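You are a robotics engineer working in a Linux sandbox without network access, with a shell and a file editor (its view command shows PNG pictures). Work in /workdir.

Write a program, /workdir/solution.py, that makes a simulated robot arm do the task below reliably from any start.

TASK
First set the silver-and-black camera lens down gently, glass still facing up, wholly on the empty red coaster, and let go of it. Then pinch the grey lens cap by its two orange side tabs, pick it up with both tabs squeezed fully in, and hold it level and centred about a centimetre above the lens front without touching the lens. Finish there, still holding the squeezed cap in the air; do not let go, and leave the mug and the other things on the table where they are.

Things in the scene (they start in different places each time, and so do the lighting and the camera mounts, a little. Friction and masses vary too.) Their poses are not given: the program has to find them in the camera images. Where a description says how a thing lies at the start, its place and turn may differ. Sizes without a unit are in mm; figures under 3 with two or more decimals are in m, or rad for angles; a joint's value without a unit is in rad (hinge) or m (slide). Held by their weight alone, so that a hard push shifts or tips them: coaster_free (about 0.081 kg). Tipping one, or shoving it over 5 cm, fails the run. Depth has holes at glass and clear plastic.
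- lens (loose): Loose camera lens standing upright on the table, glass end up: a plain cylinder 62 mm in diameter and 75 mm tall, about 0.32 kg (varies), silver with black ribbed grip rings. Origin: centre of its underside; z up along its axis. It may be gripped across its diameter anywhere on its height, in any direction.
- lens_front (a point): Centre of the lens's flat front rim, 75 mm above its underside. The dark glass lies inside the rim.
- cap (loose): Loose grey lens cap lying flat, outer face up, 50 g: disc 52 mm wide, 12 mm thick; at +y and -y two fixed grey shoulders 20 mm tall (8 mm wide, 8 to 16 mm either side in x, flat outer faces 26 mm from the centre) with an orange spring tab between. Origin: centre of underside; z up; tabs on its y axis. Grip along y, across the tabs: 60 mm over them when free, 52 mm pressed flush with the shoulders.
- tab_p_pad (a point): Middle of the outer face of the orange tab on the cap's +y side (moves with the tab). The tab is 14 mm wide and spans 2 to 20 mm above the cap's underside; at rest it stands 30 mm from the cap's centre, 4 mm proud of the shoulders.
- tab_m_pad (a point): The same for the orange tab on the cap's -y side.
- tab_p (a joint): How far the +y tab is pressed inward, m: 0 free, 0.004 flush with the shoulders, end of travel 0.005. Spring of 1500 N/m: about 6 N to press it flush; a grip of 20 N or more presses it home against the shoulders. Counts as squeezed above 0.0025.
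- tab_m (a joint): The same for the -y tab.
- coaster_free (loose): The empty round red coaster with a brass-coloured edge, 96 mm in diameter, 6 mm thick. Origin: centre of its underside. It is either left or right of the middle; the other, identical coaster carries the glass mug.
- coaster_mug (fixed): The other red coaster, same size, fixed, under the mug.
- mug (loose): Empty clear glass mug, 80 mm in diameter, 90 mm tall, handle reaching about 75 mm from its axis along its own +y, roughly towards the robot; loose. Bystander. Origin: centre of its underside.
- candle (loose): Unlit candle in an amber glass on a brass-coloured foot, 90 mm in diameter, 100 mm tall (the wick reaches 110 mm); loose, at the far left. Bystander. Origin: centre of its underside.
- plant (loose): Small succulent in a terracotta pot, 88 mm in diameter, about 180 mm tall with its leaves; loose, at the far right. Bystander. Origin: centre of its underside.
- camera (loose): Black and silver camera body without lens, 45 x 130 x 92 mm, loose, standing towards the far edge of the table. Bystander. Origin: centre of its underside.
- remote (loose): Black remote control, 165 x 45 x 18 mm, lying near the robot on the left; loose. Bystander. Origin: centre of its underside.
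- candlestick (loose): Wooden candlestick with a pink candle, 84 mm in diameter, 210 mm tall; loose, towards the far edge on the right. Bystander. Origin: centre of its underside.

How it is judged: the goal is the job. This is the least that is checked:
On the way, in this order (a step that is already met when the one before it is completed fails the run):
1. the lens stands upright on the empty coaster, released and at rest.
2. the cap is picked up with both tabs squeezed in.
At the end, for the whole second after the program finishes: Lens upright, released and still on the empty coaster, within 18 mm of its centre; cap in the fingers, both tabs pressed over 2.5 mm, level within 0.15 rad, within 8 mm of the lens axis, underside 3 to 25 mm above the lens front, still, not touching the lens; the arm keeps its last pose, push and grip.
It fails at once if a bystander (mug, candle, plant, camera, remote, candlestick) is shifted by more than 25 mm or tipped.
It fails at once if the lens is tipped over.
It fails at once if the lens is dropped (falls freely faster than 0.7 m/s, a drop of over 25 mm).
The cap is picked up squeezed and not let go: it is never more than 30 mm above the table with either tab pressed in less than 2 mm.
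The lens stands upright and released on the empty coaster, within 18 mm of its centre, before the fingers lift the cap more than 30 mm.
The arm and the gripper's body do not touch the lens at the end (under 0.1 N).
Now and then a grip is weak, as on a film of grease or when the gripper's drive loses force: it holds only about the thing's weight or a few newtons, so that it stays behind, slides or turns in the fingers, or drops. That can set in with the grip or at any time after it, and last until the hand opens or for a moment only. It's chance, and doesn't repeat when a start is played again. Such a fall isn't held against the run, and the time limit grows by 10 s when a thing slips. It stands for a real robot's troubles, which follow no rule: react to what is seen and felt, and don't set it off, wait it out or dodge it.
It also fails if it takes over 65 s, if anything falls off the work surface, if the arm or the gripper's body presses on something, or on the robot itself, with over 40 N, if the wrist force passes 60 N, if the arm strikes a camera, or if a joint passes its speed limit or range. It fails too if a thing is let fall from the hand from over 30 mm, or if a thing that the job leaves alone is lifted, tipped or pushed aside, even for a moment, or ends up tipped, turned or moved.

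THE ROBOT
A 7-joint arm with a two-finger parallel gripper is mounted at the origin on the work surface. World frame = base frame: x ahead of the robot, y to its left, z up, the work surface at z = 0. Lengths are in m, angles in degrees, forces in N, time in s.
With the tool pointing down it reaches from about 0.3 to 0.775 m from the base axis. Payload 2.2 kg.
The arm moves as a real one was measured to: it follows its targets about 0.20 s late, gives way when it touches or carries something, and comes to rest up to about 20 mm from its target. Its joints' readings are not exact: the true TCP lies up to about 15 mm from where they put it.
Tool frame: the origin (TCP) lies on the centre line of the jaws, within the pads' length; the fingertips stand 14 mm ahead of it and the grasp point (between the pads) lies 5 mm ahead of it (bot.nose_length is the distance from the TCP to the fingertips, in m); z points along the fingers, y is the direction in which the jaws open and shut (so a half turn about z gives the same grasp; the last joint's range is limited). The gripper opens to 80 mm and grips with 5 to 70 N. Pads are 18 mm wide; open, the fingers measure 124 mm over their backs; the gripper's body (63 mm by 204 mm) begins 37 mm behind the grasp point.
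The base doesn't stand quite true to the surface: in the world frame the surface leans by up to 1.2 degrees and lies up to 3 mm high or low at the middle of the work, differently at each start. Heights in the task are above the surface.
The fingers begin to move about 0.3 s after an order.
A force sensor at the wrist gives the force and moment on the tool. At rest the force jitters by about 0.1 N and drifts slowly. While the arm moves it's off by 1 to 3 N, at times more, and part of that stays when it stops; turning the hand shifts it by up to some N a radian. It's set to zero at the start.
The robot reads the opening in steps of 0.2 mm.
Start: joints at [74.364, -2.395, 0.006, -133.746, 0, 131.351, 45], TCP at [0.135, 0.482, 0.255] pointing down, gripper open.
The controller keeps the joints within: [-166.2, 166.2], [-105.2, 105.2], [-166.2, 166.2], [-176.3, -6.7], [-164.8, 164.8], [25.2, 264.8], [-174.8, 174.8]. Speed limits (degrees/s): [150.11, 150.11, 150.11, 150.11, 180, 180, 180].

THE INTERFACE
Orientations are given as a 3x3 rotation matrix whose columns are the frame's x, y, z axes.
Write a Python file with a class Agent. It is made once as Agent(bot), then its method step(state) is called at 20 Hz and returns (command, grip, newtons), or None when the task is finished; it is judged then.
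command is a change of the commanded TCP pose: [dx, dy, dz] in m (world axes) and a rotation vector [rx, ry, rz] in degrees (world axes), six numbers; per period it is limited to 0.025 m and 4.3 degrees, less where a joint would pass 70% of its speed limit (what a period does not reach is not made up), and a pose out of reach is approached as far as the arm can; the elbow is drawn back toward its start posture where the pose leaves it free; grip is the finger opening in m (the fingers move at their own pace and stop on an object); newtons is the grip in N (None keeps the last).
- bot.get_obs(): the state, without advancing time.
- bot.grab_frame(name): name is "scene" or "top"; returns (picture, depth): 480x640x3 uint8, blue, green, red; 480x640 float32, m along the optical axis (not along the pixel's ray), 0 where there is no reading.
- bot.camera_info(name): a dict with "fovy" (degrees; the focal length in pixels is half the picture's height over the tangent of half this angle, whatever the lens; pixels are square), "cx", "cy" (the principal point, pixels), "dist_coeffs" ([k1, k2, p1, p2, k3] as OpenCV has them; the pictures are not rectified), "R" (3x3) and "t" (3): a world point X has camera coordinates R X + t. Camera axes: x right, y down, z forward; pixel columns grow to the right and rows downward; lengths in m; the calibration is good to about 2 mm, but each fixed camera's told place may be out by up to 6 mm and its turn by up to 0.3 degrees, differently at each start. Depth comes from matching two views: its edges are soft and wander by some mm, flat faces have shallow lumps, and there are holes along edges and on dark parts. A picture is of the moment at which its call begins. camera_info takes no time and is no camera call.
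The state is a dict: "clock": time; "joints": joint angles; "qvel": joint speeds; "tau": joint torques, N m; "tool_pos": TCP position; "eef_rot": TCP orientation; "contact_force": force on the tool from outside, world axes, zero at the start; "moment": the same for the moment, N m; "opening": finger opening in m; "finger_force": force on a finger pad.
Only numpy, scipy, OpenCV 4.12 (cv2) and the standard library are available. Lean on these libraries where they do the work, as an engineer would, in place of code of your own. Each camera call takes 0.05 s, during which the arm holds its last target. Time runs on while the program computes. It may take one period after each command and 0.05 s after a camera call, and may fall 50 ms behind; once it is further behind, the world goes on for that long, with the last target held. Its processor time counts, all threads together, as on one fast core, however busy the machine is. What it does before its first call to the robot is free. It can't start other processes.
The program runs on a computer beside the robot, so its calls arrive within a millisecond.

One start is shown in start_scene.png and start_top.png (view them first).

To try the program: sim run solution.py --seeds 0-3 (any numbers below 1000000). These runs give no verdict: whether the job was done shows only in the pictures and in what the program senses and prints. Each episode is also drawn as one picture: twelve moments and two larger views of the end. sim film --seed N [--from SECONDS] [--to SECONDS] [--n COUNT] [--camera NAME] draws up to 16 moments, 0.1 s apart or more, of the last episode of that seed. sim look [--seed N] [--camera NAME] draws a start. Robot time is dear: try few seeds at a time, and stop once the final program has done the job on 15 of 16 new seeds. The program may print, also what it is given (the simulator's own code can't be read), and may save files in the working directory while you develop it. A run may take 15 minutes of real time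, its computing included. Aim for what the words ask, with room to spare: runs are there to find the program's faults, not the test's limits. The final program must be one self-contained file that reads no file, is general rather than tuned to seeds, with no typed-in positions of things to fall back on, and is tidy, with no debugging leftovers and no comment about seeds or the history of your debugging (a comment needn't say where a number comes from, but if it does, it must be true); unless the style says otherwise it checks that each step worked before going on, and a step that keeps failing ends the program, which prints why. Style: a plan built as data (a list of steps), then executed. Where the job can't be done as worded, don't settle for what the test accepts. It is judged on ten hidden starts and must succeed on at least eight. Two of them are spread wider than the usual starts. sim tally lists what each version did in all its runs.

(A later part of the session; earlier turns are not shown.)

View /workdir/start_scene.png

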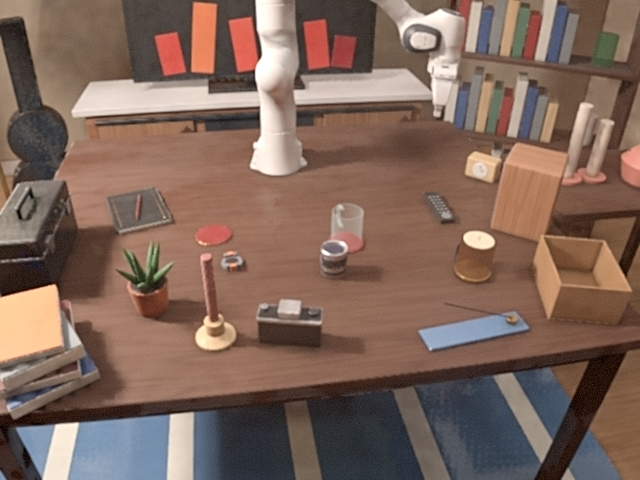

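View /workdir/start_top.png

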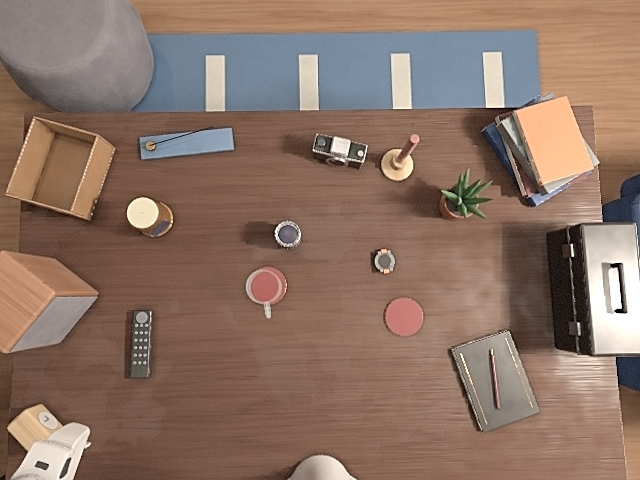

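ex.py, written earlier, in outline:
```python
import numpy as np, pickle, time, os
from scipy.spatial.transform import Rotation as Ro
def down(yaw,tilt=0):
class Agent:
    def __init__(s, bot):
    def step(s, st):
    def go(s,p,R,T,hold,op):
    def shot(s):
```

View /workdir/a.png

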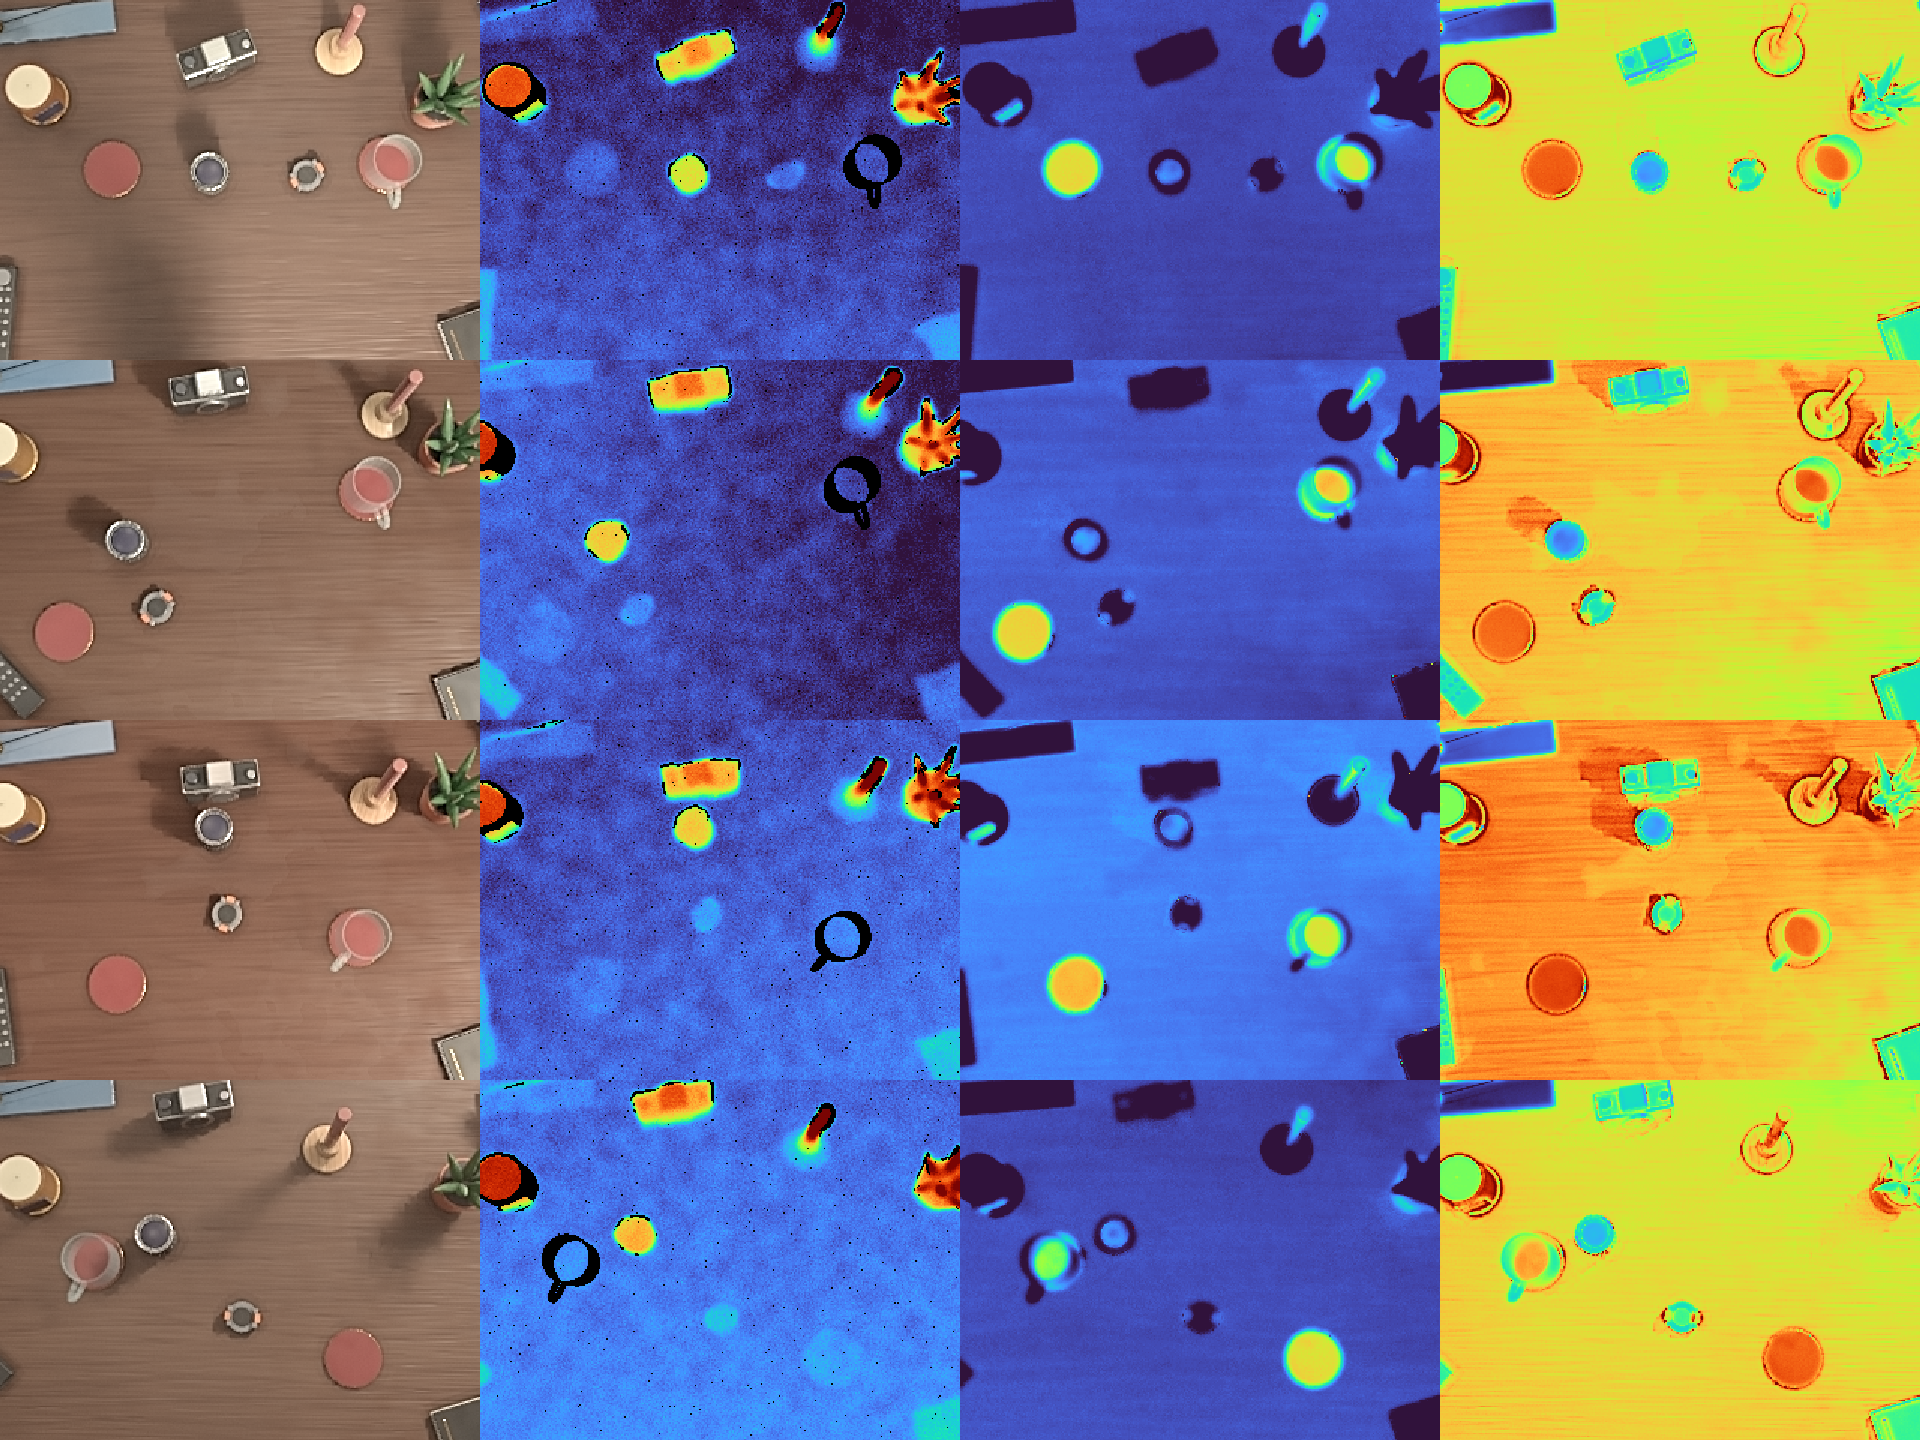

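```bash
cd /workdir; cat > p1.py <<'E'
"""Stand a camera lens on the empty coaster, then hold its cap, squeezed, just above it.

The overhead camera finds the things and the dark disc on top of the wrist, which ties the
arm's readings to the picture. Heights are found by touch. The jaws centre the lens on the
coaster in two directions, so its axis is known in the arm's own readings. PLAN, at the end of
the file, lists the steps; each one checks its result, and names the step to go back to if not.
"""
from collections import deque, namedtuple

import cv2
import numpy as np
from scipy.optimize import least_squares
from scipy.spatial.transform import Rotation

# Sizes of the things, m.
LENS_R, LENS_H, GLASS_R = 0.031, 0.075, 0.022
CAP_R, CAP_H, CAP_DARK_R, TAB_H = 0.026, 0.012, 0.015, 0.020
COASTER_R, COASTER_H = 0.048, 0.006
MUG_R, MUG_H, MUG_REACH = 0.040, 0.096, 0.085
WORK_X, WORK_Y = (0.28, 0.86), (-0.48, 0.48)    # the part of the table that is searched

# The dark disc on top of the wrist: its centre ahead of the last joint's axis and behind the TCP.
DISC_R, DISC_AHEAD, DISC_BEHIND = 0.034, 0.0, 0.272


class StepFailed(Exception):
    """A step's check did not pass; the text says why."""


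def unit(angle):
    return np.stack([np.cos(angle), np.sin(angle)], -1)


# ---------------------------------------------------------------------------------- vision

class Camera:
    """A fixed camera: projection, and the ray of each pixel."""

    def __init__(self, bot, name):
        info = bot.camera_info(name)
        self.bot, self.name = bot, name
        self.R, self.t = np.array(info["R"]), np.array(info["t"])
        self.dist = np.array(info["dist_coeffs"], float)
        f = 240 / np.tan(np.radians(info["fovy"] / 2))
        self.K = np.array([[f, 0, info["cx"]], [0, f, info["cy"]], [0, 0, 1]])
        self.centre = -self.R.T @ self.t
        pixels = np.dstack(np.meshgrid(np.arange(640.), np.arange(480.))).reshape(-1, 1, 2)
        flat = cv2.undistortPoints(pixels, self.K, self.dist).reshape(480, 640, 2)
        self.rays = (np.dstack([flat, np.ones((480, 640))]) @ self.R).astype(np.float32)

    def grab(self, count):
        """Mean picture and world points (NaN at depth holes) over a few frames."""
        frames = [self.bot.grab_frame(self.name) for _ in range(count)]
        picture = sum(f[0].astype(np.float32) for f in frames) / count
        seen = sum((f[1] > 0).astype(np.float32) for f in frames)
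        depth = sum(f[1] for f in frames) / np.where(2 * seen > count, seen, np.nan)
        return picture, self.centre.astype(np.float32) + self.rays * depth[..., None]

    def rectify(self, image, origin, row_step, col_step, shape):
        """Resample an image on the plane grid origin + row * row_step + column * col_step."""
        to_camera = np.c_[self.R @ col_step, self.R @ row_step, self.R @ origin + self.t]
        maps = cv2.initUndistortRectifyMap(self.K, self.dist, np.linalg.inv(to_camera), np.eye(3),
                                           shape[::-1], cv2.CV_32FC1)
        return cv2.remap(image, *maps, cv2.INTER_LINEAR, borderMode=cv2.BORDER_REPLICATE)

    def sample(self, image, points):
        """Image values at a 2-D array of world points."""
        uv, _ = cv2.projectPoints(points.reshape(-1, 3), cv2.Rodrigues(self.R)[0], self.t,
                                  self.K, self.dist)
        uv = uv.reshape(points.shape[:2] + (2,)).astype(np.float32)
        return cv2.remap(image, uv, None, cv2.INTER_CUBIC, borderMode=cv2.BORDER_REPLICATE)


class Table:
    """The work surface as a plane, fitted to the overhead camera's points."""

    def __init__(self, cloud):
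        p = cloud[::5, ::5].reshape(-1, 3).astype(float)
        p = p[in_work_area(p) & (np.abs(p[:, 2]) < 0.035)]
        terms, keep = np.c_[p[:, :2], np.ones(len(p))], np.ones(len(p), bool)
        for _ in range(6):
            fit = np.linalg.lstsq(terms[keep], p[keep, 2], rcond=None)[0]
            rest = p[:, 2] - terms @ fit
            keep = np.abs(rest) < 2.5 * rest[keep].std()
        self.slope, self.level = fit[:2], fit[2]
        self.normal = np.r_[-self.slope, 1] / np.hypot(1, np.hypot(*self.slope))

    def point(self, xy, height):
        """The point at a height above the surface."""
        xy = np.asarray(xy)
        return np.concatenate([xy, (xy @ self.slope + self.level + height)[..., None]], -1)

    def height(self, p):
        return p[..., 2] - p[..., :2] @ self.slope - self.level


def in_work_area(p):
    return ((p[..., 0] > WORK_X[0]) & (p[..., 0] < WORK_X[1])
            & (p[..., 1] > WORK_Y[0]) & (p[..., 1] < WORK_Y[1]))


def fit_circle(camera, image, place, centre, radius):
    """Refine the centre of a circle across which the image rises outward.

    place() lifts xy points onto the circle's plane. Returns the centre and the share of the
    outline that was found on the fitted circle.
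    """
    spokes = unit(np.linspace(0, 2 * np.pi, 48, endpoint=False))
    radii = radius + np.arange(-0.006, 0.0061, 0.0005)
    for _ in range(2):
        profile = camera.sample(image, place(centre + spokes[:, None] * radii[:, None]))
        rise = profile[:, 4:] - profile[:, :-4]
        edge = centre + spokes * radii[2 + rise.argmax(1), None]
        fit = least_squares(lambda c: np.hypot(*(edge - c[:2]).T) - c[2], np.r_[centre, radius],
                            loss="cauchy", f_scale=0.001, max_nfev=8)
        centre = fit.x[:2]
    global DBG; DBG=fit.x[2]
    return centre, np.mean(np.abs(fit.fun) < 0.002)


class Survey:
    """One overhead view of the table, and the things found in it."""

    CELL = 0.003

    def __init__(self, camera, table=None):
        self.camera = camera
        picture, self.cloud = camera.grab(3)
        self.table = table or Table(self.cloud)
        self.heights = self.table.height(self.cloud).astype(np.float32)
        self.holes = np.isnan(self.heights).astype(np.float32)
        blue, green, red = cv2.split(cv2.log(picture + 5))
        self.grey = cv2.cvtColor(picture, cv2.COLOR_BGR2GRAY)
        self.red_light = picture[..., 2] - picture[..., 0]
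        # Colour ratios are taken against the bare table's, which cancels the lighting.
        bare = (np.abs(self.heights) < 0.004) & in_work_area(self.cloud)
        self.warmth, self.redness = (c - np.median(c[bare][::7])
                                     for c in (red - blue, red - 2 * green + blue))

    def ring_mean(self, image, height, inner, outer):
        """Map of the image's mean over a ring about each place, on a plane above the table."""
        shape = tuple(int((hi - lo) / self.CELL) for lo, hi in (WORK_X, WORK_Y))
        steps = self.CELL * np.c_[np.eye(2), self.table.slope]
        view = self.camera.rectify(image.astype(np.float32),
                                   self.table.point([WORK_X[0], WORK_Y[0]], height), *steps, shape)
        n = int(outer / self.CELL)
        r = np.hypot(*np.mgrid[-n:n + 1, -n:n + 1]) * self.CELL
        ring = ((r >= inner) & (r <= outer)).astype(np.float32)
        return cv2.filter2D(view, -1, ring / ring.sum())

    def peak(self, score, least, name):
        cell = np.unravel_index(score.argmax(), score.shape)
        global SC; SC=score[cell]
        if score[cell] < least:
            raise StepFailed(f"cannot see {name}")
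        return np.array([WORK_X[0], WORK_Y[0]]) + np.array(cell) * self.CELL

    def circle(self, image, xy, height, radius):
        return fit_circle(self.camera, image, lambda p: self.table.point(p, height), xy, radius)[0]

    def coaster(self):
        """The red disc without glass on it."""
        score = (self.ring_mean(self.redness > 0.2, COASTER_H, 0, COASTER_R)
                 - self.ring_mean(self.holes, COASTER_H, 0, COASTER_R))
        xy = self.peak(score, 0.35, "the empty coaster")
        return self.circle(-self.redness, xy, COASTER_H, COASTER_R - 0.002)

    def lens(self):
        """The lens front: bluish glass in a brighter rim, at the lens's height."""
        tall = (np.abs(self.heights - LENS_H - COASTER_H / 2) < 0.015)
        score = (self.ring_mean(tall, LENS_H, 0, LENS_R)
                 * self.ring_mean((self.warmth < -0.3) & (self.redness > -0.09), LENS_H, 0, GLASS_R)
                 - 0.5 * self.ring_mean(tall, LENS_H, LENS_R + 0.004, LENS_R + 0.012))
        xy = self.peak(score, 0.3, "the lens standing upright")
        return xy

    def lens_axis(self, xy, base):
        return self.circle(cv2.log(self.grey + 5), xy, base + LENS_H, GLASS_R)

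    def cap(self):
        """The cap's centre and the direction of its tabs: a low grey disc, dark in the middle."""
        grey_thing = (self.warmth < -0.15) & (self.heights < 0.03) & (self.heights > 0.003)
        shade = cv2.log(self.grey + 5)
        rim = (self.ring_mean(shade, CAP_H, CAP_DARK_R + 0.002, CAP_R - 0.002)
               - self.ring_mean(shade, CAP_H, 0, CAP_DARK_R - 0.002))
        score = (self.ring_mean(grey_thing, CAP_H, 0, CAP_R) * np.clip(rim / 0.4, 0, 1)
                 - self.ring_mean(grey_thing, CAP_H, CAP_R + 0.008, CAP_R + 0.016))
        xy = self.circle(shade, self.peak(score, 0.35, "the cap lying face up"), CAP_H, CAP_DARK_R)
        angles = np.radians(np.arange(360))
        band = xy + unit(angles)[:, None] * np.linspace(0.021, 0.028, 5)[:, None]
        orange = self.camera.sample(self.red_light, self.table.point(band, TAB_H)).mean(1)
        bright = self.camera.sample(self.grey, self.table.point(band, TAB_H)).mean(1)
        both = (orange * bright).reshape(2, 180).sum(0)
        weight = np.maximum(both - (both.max() + np.median(both)) / 2, 0)
        tabs = (weight * np.exp(2j * angles[:180])).sum() / weight.sum()
        global TB; TB=abs(tabs),both.max()/np.median(both)
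        if abs(tabs) < 0.85:
            raise StepFailed("cannot make out the cap's tabs")
        return xy, np.angle(tabs) / 2

    def obstacles(self):
        """Rows of (x, y, height) on all that stands on the table; the mug shows as depth holes."""
        heights = cv2.medianBlur(np.nan_to_num(self.heights), 3)
        solid = (heights > 0.011) & (heights < 0.26) & in_work_area(self.cloud)
        mug = self.peak(self.ring_mean(self.holes, MUG_H / 2, MUG_R - 0.006, MUG_R + 0.003),
                        0.0, "the mug")
        rays = self.camera.rays[cv2.medianBlur(self.holes, 3) > 0]
        drop = self.table.point(mug, 0.6 * MUG_H)[2] - self.camera.centre[2]
        glass = self.camera.centre[:2] + rays[:, :2] * (drop / rays[:, 2:])
        reach = np.hypot(*(glass - mug).T)
        glass = np.r_[glass[(reach > MUG_R + 0.014) & (reach < MUG_REACH)],
                      mug + MUG_R * unit(np.linspace(0, 2 * np.pi, 60))]
        rows = np.r_[np.c_[self.cloud[solid][:, :2], heights[solid]],
                     np.c_[glass, np.full(len(glass), MUG_H)]]
        rows = rows[np.argsort(-rows[:, 2])]
        cells = np.round(rows[:, :2] / 0.006) @ [1000, 1]
        return rows[np.unique(cells, return_index=True)[1]]


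def find_wrist(camera, state):
    """Where the camera sees the wrist's dark disc, less where the joint readings put it."""
    picture, cloud = camera.grab(2)
    grey = cv2.cvtColor(picture, cv2.COLOR_BGR2GRAY)
    link = state["eef_rot"] @ Rotation.from_euler("z", 45 - state["joints"][6], degrees=True).as_matrix()
    told = state["tool_pos"] + link @ [DISC_AHEAD, 0, -DISC_BEHIND]
    near = (np.hypot(*(cloud[..., :2] - told[:2]).T).T < 0.06) & (np.abs(cloud[..., 2] - told[2]) < 0.03)
    if near.sum() < 300:
        raise StepFailed("cannot see the wrist")
    dark = near & (grey < 0.62 * np.percentile(grey[near], 90))
    dark = cv2.morphologyEx(dark.astype(np.uint8), cv2.MORPH_OPEN, np.ones((5, 5), np.uint8))
    count, labels, stats, _ = cv2.connectedComponentsWithStats(dark)
    if count < 2:
        raise StepFailed("cannot see the disc on the wrist")
    face = cloud[labels == 1 + stats[1:, cv2.CC_STAT_AREA].argmax()].astype(float)
    middle = face.mean(0)
    slope = np.linalg.lstsq(face[:, :2] - middle[:2], face[:, 2] - middle[2], rcond=None)[0]

    def place(xy):
        return np.concatenate([xy, (middle[2] + (xy - middle[:2]) @ slope)[..., None]], -1)

    centre, found = fit_circle(camera, grey, place, middle[:2], DISC_R)
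    global WR; WR=(found,DBG,slope,link)
    if found < 0.6:
        raise StepFailed("cannot make out the disc on the wrist")
    return place(centre) - told
E
cat > t1.py <<'E'
import p1,pickle,glob,numpy as np,cv2,time
from p1 import *
np.set_printoptions(precision=1,suppress=True,linewidth=170)
class B:
    def __init__(s,info,fr): s.i,s.f,s.k=info,fr,0
    def camera_info(s,n): return s.i
    def grab_frame(s,n): s.k+=1;return s.f[s.k%len(s.f)]
T=[]
for f in sorted(glob.glob('data/g*.pkl')):
    g=pickle.load(open(f,'rb'));c=Camera(B(g['top_info'],g['top']),'top')
    t=time.process_time();S=Survey(c)
    co=S.coaster();a=(p1.SC,p1.DBG*1e3);l=S.lens_axis(S.lens(),0);a+=(p1.SC,p1.DBG*1e3);cp,an=S.cap();a+=(p1.SC,p1.DBG*1e3,*p1.TB);ob=S.obstacles()
    print(co*1e3,l*1e3,cp*1e3,round(np.degrees(an)),np.array(a).round(2).tolist(),round(p1.SC,2),len(ob),round(time.process_time()-t,2))
    im=g['top'][0][0];row=[]
    for xy,h,r in((co,.006,.048),(l,.075,.031),(cp,.02,.03)):
        v=c.rectify(im,S.table.point(xy-.06,h),np.array([.0006,0,0]),np.array([0,.0006,0]),(200,200));cv2.circle(v,(100,100),int(r/.0006),(0,255,0),1);row.append(v)
    d=unit(an)*80;cv2.line(v,(int(100-d[1]),int(100-d[0])),(int(100+d[1]),int(100+d[0])),(255,0,0),1)
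    m=np.zeros((200,300,3),'u1')
    for x,y,h in ob: cv2.circle(m,(int((.48-y)*310),int((.88-x)*310)),1,(int(min(255,60+h*1200)),)*3,-1)
    T.append(np.hstack(row+[m]))
cv2.imwrite('a.png',np.hstack([np.vstack(T[:5]),np.vstack(T[5:10])]))
for f in sorted(glob.glob('data/e*.pkl')):
    d=pickle.load(open(f,'rb'));b=B(d['info']['top'],None);c=Camera(b,'top')
    for s in d['shots'][1:]:
        b.f=[s['top']]
        if s['st']['eef_rot'][2,2]>-.99: continue
        t=time.process_time();e=find_wrist(c,s['st']);print(s['st']['tool_pos']*1e3,e*1e3,round(p1.WR[0],2),round(p1.WR[1]*1e3,1),p1.WR[2]@p1.WR[3][:2,:2]*100,round(time.process_time()-t,3))
E
python3 t1.py
```

View /workdir/a.png

```text
[587.8 222.6] [569.6  49.9] [ 569.8 -116.1] -61 [0.93, 45.1, 0.7, 24.05, 0.74, 16.53, 0.97, 3.89] 0.94 1534 0.08
[ 517.4 -334.1] [526.6 120.6] [545.  -91.5] 22 [0.87, 44.8, 0.82, 23.14, 0.85, 16.13, 0.97, 4.57] 0.94 1557 0.08
[405.9 289.7] [550.5 172.8] [443.1 130.4] -47 [0.92, 48.27, 0.81, 23.55, 0.85, 16.03, 0.97, 4.98] 0.94 1623 0.08
[ 561.2 -280.8] [ 563.5 -126.1] [513.  -13.1] 41 [0.85, 45.01, 0.77, 25.28, 0.8, 16.22, 0.97, 4.89] 0.94 1538 0.08
[418.  247.7] [622.4  33.4] [503.8 -49. ] 60 [0.96, 48.45, 0.7, 23.03, 0.8, 16.19, 0.97, 3.7] 0.95 1469 0.08
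[ 537.8 -271.6] [711.5 -23.5] [470.2 -44.2] -71 [0.88, 47.87, 0.73, 22.96, 0.72, 16.3, 0.97, 4.29] 0.94 1648 0.07
[435.4 205.7] [689.3  33.1] [549.8  16. ] -16 [0.91, 44.75, 0.79, 23.18, 0.85, 16.24, 0.97, 3.74] 0.89 1651 0.07
[519.5 309.3] [642.1  87. ] [453.4 130.6] 87 [0.88, 45.07, 0.81, 23.27, 0.86, 16.61, 0.97, 4.6] 0.93 1489 0.07
[ 405.4 -210.5] [603.8 121. ] [471.9 -22.5] 86 [0.93, 45.66, 0.63, 22.93, 0.77, 16.16, 0.97, 4.55] 0.92 1498 0.07
[ 437.1 -163.5] [618.9  -0. ] [476.   27.9] 56 [0.88, 45.53, 0.72, 23.15, 0.91, 16.36, 0.97, 4.41] 0.9 1538 0.07
[392.  194.4 245.1] [-4.2  5.4  1.7] 1.0 33.7 [-24.4  -1.3] 0.019
[491.6   0.2 125.8] [-5.9  6.7  0. ] 1.0 33.5 [-27.1  -3.9] 0.016
[492.3   1.3 124.7] [-5.9  6.7 -0.2] 1.0 33.6 [-28.6  -2.6] 0.016
[492.4   0.8 124.8] [-5.9  6.9 -0. ] 1.0 33.6 [-26.9  -2.5] 0.018
[492.9  -1.  125.9] [-5.9  6.8 -0.2] 1.0 33.6 [-26.9  -6.2] 0.017
[ 420.7 -198.9  121. ] [-5.5  8.7 -0.4] 1.0 33.6 [-30.1  -4.8] 0.017
[ 421.  -198.8  121.2] [-5.6  8.8 -0.1] 1.0 33.5 [-27.6  -3.8] 0.017
[414.8 195.8 125.7] [-5.7  5.3  1. ] 1.0 34.1 [-24.1   4.2] 0.019
[613.4  -0.6 134.4] [-6.2  6.7 -1.4] 1.0 33.7 [-28.6   1.2] 0.017
[452.4 221.4 160.3] [ 3.4 -1.4  7.2] 1.0 34.0 [-20.7   4.4] 0.018
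[605.  102.9 156.1] [3.1 0.3 7.6] 1.0 33.6 [-29.2  -5.5] 0.017
[443.6  -1.5 145.8] [3.1 0.4 7.4] 0.96 34.0 [-23.6   1.2] 0.018
[ 507.2 -198.3  170. ] [3.5 3.2 8.6] 0.96 33.5 [-28.6   0.1] 0.018
```

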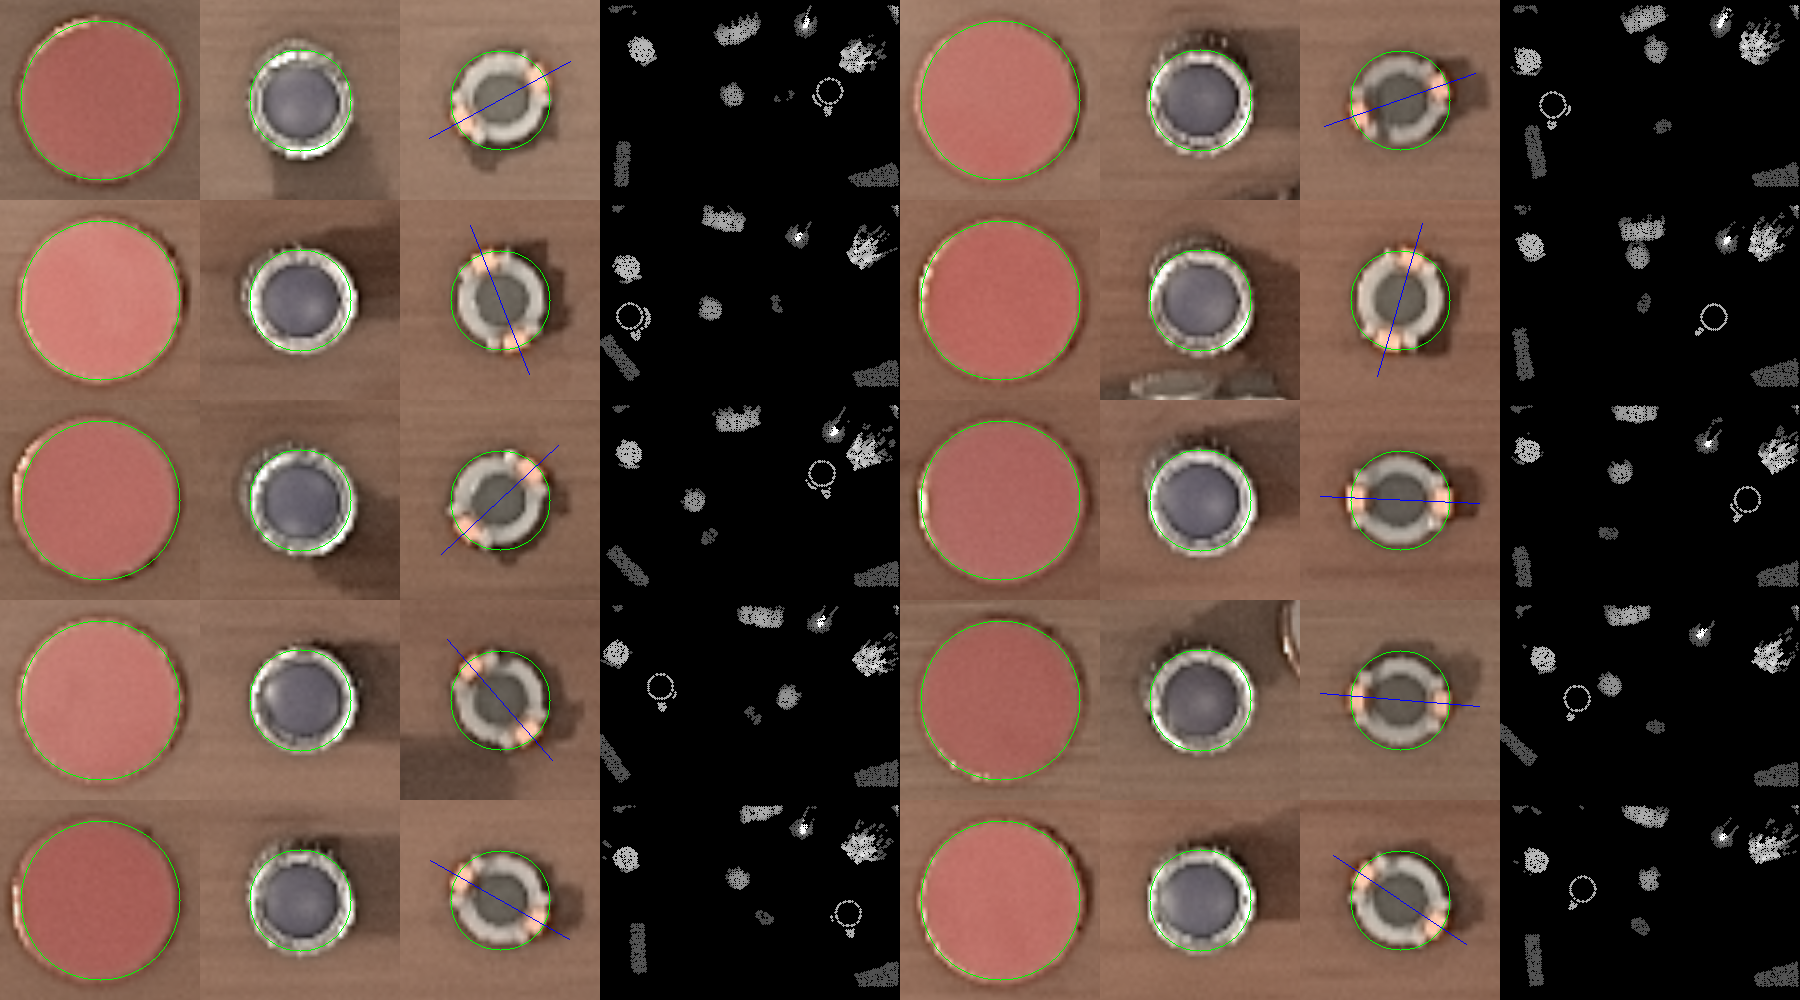

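```bash
cd /workdir; cat > ex2.py <<'E'
import numpy as np, pickle
from ex import Agent as A, down, Ro
class Agent(A):
    def hold(s,n,v=(0,0,0)):
        for i in range(n):
            s.p=s.p+v
            yield np.r_[v,0,0,0],.08,20
    def run(s):
        s.p=np.array([.135,.482,.255]);s.R=down(74.364);s.rp,s.rR=s.p,s.R
        yield from s.go(np.array([.5,.1,.17]),down(0),2.2,0.2,.08)
        yield from s.hold(15)
        for ax in range(3):
            e=np.eye(3)[ax]
            yield from s.hold(20,e*.0006);yield from s.hold(8)
            yield from s.hold(20,-e*.0006);yield from s.hold(8)
        yield from s.hold(30,np.array([0,0,-.002]));yield from s.hold(12)
        yield from s.hold(15,np.array([0,0,.004]));yield from s.hold(12)
        pickle.dump(s.log,open('/workdir/log.pkl','wb'))
E
cat ex.py ex2.py | sed 's/^from ex import.*/A=Agent/' > ex3.py; sim run ex3.py --seeds 3; python3 -c "
import matplotlib" ; cat > pl.py <<'E'
import pickle,numpy as np
np.set_printoptions(precision=1,suppress=True,linewidth=170)
L=pickle.load(open('log.pkl','rb'))
for st,p,*_ in L[44::2]: print(round(st['clock'],2),(p-[.5,.1,.17])*1e3,(st['tool_pos']-[.5,.1,.17])*1e3,st['contact_force'])
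E
python3 pl.py
```

```text
seed 3: ran (16.3 s)
  peaks (forces smoothed over 0.04 s; joint_speed as a share of its limit): {'wrist_N': 0.96, 'joint_speed': 0.2}
seed 3 drawn, picture: /workdir/pics/film_13_3.png
1 run
2.2 [ 0. -0.  0.] [-19.7   2.1   0.8] [ 0.7 -0.8 -0.4]
2.3 [ 0. -0.  0.] [-12.8  -4.5  -1.7] [ 1.6 -1.8 -0.3]
2.4 [ 0. -0.  0.] [-9.5 -6.6 -3.3] [ 0.2 -1.4  0.8]
2.5 [ 0. -0.  0.] [-8.5 -5.7 -4.1] [ 0.  -1.3 -0.4]
2.6 [ 0. -0.  0.] [-8.4 -4.  -4.3] [-0.  -0.7 -0.6]
2.7 [ 0. -0.  0.] [-8.4 -3.  -4.3] [-0.  -0.5 -0.6]
2.8 [ 0. -0.  0.] [-8.3 -2.7 -4.4] [ 0.  -1.1 -0.4]
2.9 [ 0. -0.  0.] [-8.2 -2.7 -4.5] [ 0.1 -0.8 -0.3]
3.0 [ 0. -0.  0.] [-8.2 -2.8 -4.7] [-0.1 -0.9 -0.2]
3.1 [ 0. -0.  0.] [-8.1 -2.7 -4.8] [-0.3 -1.  -0.2]
3.2 [ 1.2 -0.   0. ] [-8.1 -2.5 -4.9] [ 0.1 -0.9 -0.2]
3.3 [ 2.4 -0.   0. ] [-8.  -2.3 -4.9] [ 0.1 -1.  -0.3]
3.4 [ 3.6 -0.   0. ] [-7.5 -2.1 -4.6] [-0.1 -1.  -0.4]
3.5 [ 4.8 -0.   0. ] [-6.7 -2.  -4.1] [-0.2 -1.  -0.2]
3.6 [ 6. -0.  0.] [-5.6 -2.  -3.7] [-0.4 -0.7  0. ]
3.7 [ 7.2 -0.   0. ] [-4.4 -1.9 -3.6] [ 0.  -0.8 -0.3]
3.8 [ 8.4 -0.   0. ] [-3.2 -1.8 -3.6] [ 0.2 -0.5 -0.2]
3.9 [ 9.6 -0.   0. ] [-2.  -1.7 -3.7] [ 0.1 -0.7  0. ]
4.0 [10.8 -0.   0. ] [-0.7 -1.6 -3.9] [ 0.1 -1.   0.1]
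4.1 [12. -0.  0.] [ 0.6 -1.5 -4. ] [-0.1 -0.8 -0.1]
4.2 [12. -0.  0.] [ 1.9 -1.4 -4.1] [ 0.7 -0.8 -0.2]
4.3 [12. -0.  0.] [ 3.1 -1.3 -4.1] [ 0.3 -0.8  0.1]
4.4 [12. -0.  0.] [ 3.7 -1.3 -4.3] [ 0.1 -0.8 -0. ]
4.5 [12. -0.  0.] [ 4.  -1.3 -4.5] [-0.2 -0.8 -0.2]
4.6 [10.8 -0.   0. ] [ 4.1 -1.2 -4.6] [-0.1 -1.  -0. ]
4.7 [ 9.6 -0.   0. ] [ 4.1 -1.2 -4.6] [-0.2 -0.7  0.1]
4.8 [ 8.4 -0.   0. ] [ 4.  -1.1 -4.7] [-0.2 -0.9 -0.4]
4.9 [ 7.2 -0.   0. ] [ 4.  -0.9 -4.8] [-0.4 -0.7 -0.2]
5.0 [ 6. -0.  0.] [ 3.9 -0.7 -4.9] [-0.3 -0.8 -0.4]
5.1 [ 4.8 -0.   0. ] [ 3.8 -0.5 -4.9] [-0.  -1.  -0.2]
5.2 [ 3.6 -0.   0. ] [ 3.8 -0.3 -5. ] [-0.1 -0.9 -0.3]
5.3 [ 2.4 -0.   0. ] [ 3.6 -0.1 -5.1] [ 0.  -0.8 -0.4]
5.4 [ 1.2 -0.   0. ] [ 3.2 -0.  -5.5] [ 0.1 -0.7  0.1]
5.5 [ 0. -0.  0.] [ 2.4  0.  -6.1] [-0.1 -0.9 -0.4]
5.6 [ 0. -0.  0.] [ 1.5  0.1 -6.9] [ 0.1 -0.8 -0.1]
5.7 [ 0. -0.  0.] [ 0.7  0.1 -7.5] [-0.2 -0.5 -0. ]
5.8 [ 0. -0.  0.] [ 0.3  0.2 -7.9] [ 0.1 -0.8 -0.3]
5.9 [ 0. -0.  0.] [ 0.2  0.2 -7.9] [-0.  -0.7 -0.1]
6.0 [0.  1.2 0. ] [ 0.2  0.1 -8. ] [-0.1 -0.8 -0.2]
6.1 [0.  2.4 0. ] [ 0.2  0.2 -8. ] [ 0.2 -1.  -0.1]
6.2 [0.  3.6 0. ] [ 0.1  0.8 -8. ] [ 0.1 -1.2  0. ]
6.3 [0.  4.8 0. ] [-0.2  1.9 -8.1] [-0.1 -0.9  0. ]
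6.4 [0. 6. 0.] [-0.5  3.2 -8.1] [ 0.4 -0.4 -0.6]
6.5 [0.  7.2 0. ] [-0.7  4.6 -8.1] [-0.1 -0.8 -0.1]
6.6 [0.  8.4 0. ] [-1.   5.8 -8.2] [ 0.1 -0.8  0.4]
6.7 [0.  9.6 0. ] [-1.3  6.9 -8.2] [-0.1 -0.5 -0.1]
6.8 [ 0.  10.8  0. ] [-1.5  8.  -8.2] [ 0.1 -1.  -0.4]
6.9 [ 0. 12.  0.] [-1.8  9.1 -8.2] [ 0.1 -0.9 -0.6]
7.0 [ 0. 12.  0.] [-2.  10.3 -8.3] [ 0.4 -1.  -0.3]
7.1 [ 0. 12.  0.] [-2.3 11.3 -8.3] [ 0.2 -0.6 -0.2]
7.2 [ 0. 12.  0.] [-2.4 11.9 -8.3] [-0.  -0.9 -0.3]
7.3 [ 0. 12.  0.] [-2.4 11.9 -8.3] [ 0.1 -0.9 -0.4]
7.4 [ 0.  10.8  0. ] [-2.4 11.8 -8.3] [ 0.  -1.  -0.5]
7.5 [0.  9.6 0. ] [-2.3 11.5 -8.3] [ 0.3 -0.9 -0.3]
7.6 [0.  8.4 0. ] [-2.2 10.9 -8.3] [-0.1 -1.  -0. ]
7.7 [0.  7.2 0. ] [-2.   9.9 -8.3] [-0.  -1.  -0.3]
7.8 [0. 6. 0.] [-1.7  8.7 -8.3] [-0.3 -1.5 -0.1]
7.9 [0.  4.8 0. ] [-1.5  7.5 -8.3] [-0.4 -0.9  0.3]
8.0 [0.  3.6 0. ] [-1.2  6.4 -8.3] [-0.2 -0.8 -0.1]
8.1 [0.  2.4 0. ] [-1.   5.3 -8.3] [ 0.1 -0.8 -0.2]
8.2 [0.  1.2 0. ] [-0.8  4.2 -8.3] [-0.3 -1.  -0.5]
8.3 [ 0. -0.  0.] [-0.6  3.2 -8.3] [-0.3 -0.6  0.3]
8.4 [ 0. -0.  0.] [-0.3  2.1 -8.3] [-0.2 -1.2  0. ]
8.5 [ 0. -0.  0.] [-0.1  1.1 -8.3] [ 0.  -0.9 -0.2]
8.6 [ 0. -0.  0.] [-0.   0.6 -8.3] [ 0.1 -0.7 -0.2]
8.7 [ 0. -0.  0.] [-0.   0.6 -8.4] [-0.  -0.7 -0.4]
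8.8 [ 0.  -0.   1.2] [-0.1  0.7 -8.4] [-0.1 -0.6 -0.4]
8.9 [ 0.  -0.   2.4] [-0.1  0.8 -8.4] [ 0.  -0.7 -0.5]
9.0 [ 0.  -0.   3.6] [-0.1  0.9 -8.4] [ 0.3 -0.8 -0.5]
9.1 [ 0.  -0.   4.8] [ 0.   0.9 -8.1] [ 0.3 -0.5 -0.5]
9.2 [ 0. -0.  6.] [ 0.2  0.9 -7.4] [ 0.  -0.8 -0.4]
9.3 [ 0.  -0.   7.2] [ 0.6  1.  -6.3] [-0.2 -1.   0.1]
9.4 [ 0.  -0.   8.4] [ 1.   1.  -5.1] [-0.2 -0.9 -0.1]
9.5 [ 0.  -0.   9.6] [ 1.3  1.1 -3.9] [ 0.3 -1.3  0.2]
9.6 [ 0.  -0.  10.8] [ 1.7  1.2 -2.8] [-0.2 -1.   0.1]
9.7 [ 0. -0. 12.] [ 2.   1.3 -1.7] [-0.2 -1.  -0.2]
9.8 [ 0. -0. 12.] [ 2.2  1.3 -0.7] [-0.1 -0.8 -0.2]
9.9 [ 0. -0. 12.] [2.1 1.3 0.4] [ 0.1 -1.   0.1]
10.0 [ 0. -0. 12.] [2.2 1.3 1.1] [-0.1 -0.9 -0.5]
10.1 [ 0. -0. 12.] [2.2 1.3 1.3] [ 0.2 -0.7 -0.3]
10.2 [ 0.  -0.  10.8] [2.1 1.3 1.3] [-0.1 -0.9 -0.2]
10.3 [ 0.  -0.   9.6] [2.1 1.3 1.3] [-0.  -0.9 -0.2]
10.4 [ 0.  -0.   8.4] [2.1 1.3 1.3] [ 0.  -0.8 -0.3]
10.5 [ 0.  -0.   7.2] [1.9 1.3 1.1] [-0.3 -0.8  0.2]
10.6 [ 0. -0.  6.] [1.4 1.1 0.7] [ 0.  -0.8 -0.2]
10.7 [ 0.  -0.   4.8] [0.8 1.  0.2] [ 0.2 -0.9 -0.3]
10.8 [ 0.  -0.   3.6] [ 0.2  0.9 -0.3] [-0.1 -0.6 -0.2]
10.9 [ 0.  -0.   2.4] [-0.4  0.8 -0.8] [-0.1 -1.1 -0.4]
11.0 [ 0.  -0.   1.2] [-1.   0.6 -1.3] [ 0.5 -0.9 -0.3]
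11.1 [ 0. -0.  0.] [-1.6  0.5 -1.8] [ 0.2 -0.8 -0.2]
11.2 [ 0. -0.  0.] [-2.1  0.4 -2.3] [ 0.2 -0.4 -0. ]
11.3 [ 0. -0.  0.] [-2.6  0.3 -2.7] [-0.1 -0.9 -0.6]
11.4 [ 0. -0.  0.] [-2.9  0.2 -3. ] [ 0.2 -0.7 -0.5]
11.5 [ 0. -0.  0.] [-2.9  0.2 -3.1] [ 0.  -0.7 -0.4]
11.6 [ 0. -0. -4.] [-2.9  0.2 -3.1] [ 0.  -1.  -0.4]
11.7 [ 0. -0. -8.] [-3.   0.2 -3.3] [ 0.1 -0.8  0.1]
11.8 [  0.  -0. -12.] [-3.7  0.  -4.9] [-0.4 -0.6 -0.4]
11.9 [  0.  -0. -16.] [-4.1 -0.1 -7.9] [ 0.5 -0.8  0.3]
12.0 [  0.  -0. -20.] [ -4.3  -0.2 -11.9] [ 0.4 -0.3 -0.5]
12.1 [  0.  -0. -24.] [ -4.4  -0.3 -16.3] [-0.2 -1.1  0.2]
12.2 [  0.  -0. -28.] [ -4.5  -0.3 -20.6] [-0.4 -1.1  0.1]
12.3 [  0.  -0. -32.] [ -4.4  -0.3 -24.8] [-0.5 -0.7  0.5]
12.4 [  0.  -0. -36.] [ -4.4  -0.4 -28.8] [ 0.2 -0.7  0.5]
12.5 [  0.  -0. -40.] [ -4.3  -0.4 -32.7] [ 0.5 -1.   0. ]
12.6 [  0.  -0. -44.] [ -4.3  -0.4 -36.6] [ 0.  -0.9  0. ]
12.7 [  0.  -0. -48.] [ -4.3  -0.5 -40.5] [ 0.1 -0.2 -0.3]
12.8 [  0.  -0. -52.] [ -4.3  -0.5 -44.5] [ 0.1 -1.   0. ]
12.9 [  0.  -0. -56.] [ -4.3  -0.5 -48.5] [ 0.7 -0.4 -0.3]
13.0 [  0.  -0. -60.] [ -4.3  -0.6 -52.5] [ 0.2 -0.6 -0.3]
13.1 [  0.  -0. -60.] [ -4.4  -0.6 -56.5] [-0.1 -1.  -0.2]
13.2 [  0.  -0. -60.] [ -4.6  -0.7 -60.2] [-0.2 -0.6 -0.5]
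13.3 [  0.  -0. -60.] [ -4.8  -0.8 -62.6] [-0.4 -1.3 -0.5]
13.4 [  0.  -0. -60.] [ -4.9  -0.8 -63.4] [ 0.1 -0.9 -0.2]
13.5 [  0.  -0. -60.] [ -4.9  -0.7 -63.4] [ 0.2 -0.7 -0.3]
13.6 [  0.  -0. -60.] [ -4.8  -0.7 -63.4] [ 0.1 -0.7 -0.4]
13.7 [  0.  -0. -52.] [ -4.8  -0.7 -63.4] [ 0.1 -0.7 -0.2]
13.8 [  0.  -0. -44.] [ -4.8  -0.7 -63.4] [-0.  -0.9 -0.2]
13.9 [  0.  -0. -36.] [ -4.5  -0.6 -62.6] [-0.1 -1.  -0.9]
14.0 [  0.  -0. -28.] [ -2.9  -0.2 -59. ] [-0.7 -0.3 -0.3]
14.1 [  0.  -0. -20.] [ -1.5   0.2 -52.7] [-1.  -0.4 -0.6]
14.2 [  0.  -0. -12.] [ -0.9   0.5 -44.7] [-0.3 -0.7 -1.4]
14.3 [ 0. -0. -4.] [ -0.7   0.6 -36. ] [ 0.6 -0.1 -0.2]
14.4 [ 0. -0.  0.] [ -0.7   0.7 -27.3] [ 0.  -0.8 -0.1]
14.5 [ 0. -0.  0.] [ -0.8   0.7 -19. ] [ 0.1 -0.3 -0. ]
14.6 [ 0. -0.  0.] [ -0.8   0.7 -12.5] [-0.1 -1.3  0.3]
14.7 [ 0. -0.  0.] [-0.8  0.7 -9.4] [-0.2 -0.7  0.2]
14.8 [ 0. -0.  0.] [-0.9  0.7 -9. ] [-0.  -0.9 -0.5]
14.9 [ 0. -0.  0.] [-1.1  0.6 -9.1] [-0.1 -0.9 -0.4]
Traceback (most recent call last):
  File "<string>", line 2, in <module>
    import matplotlib
ModuleNotFoundError: No module named 'matplotlib'
```

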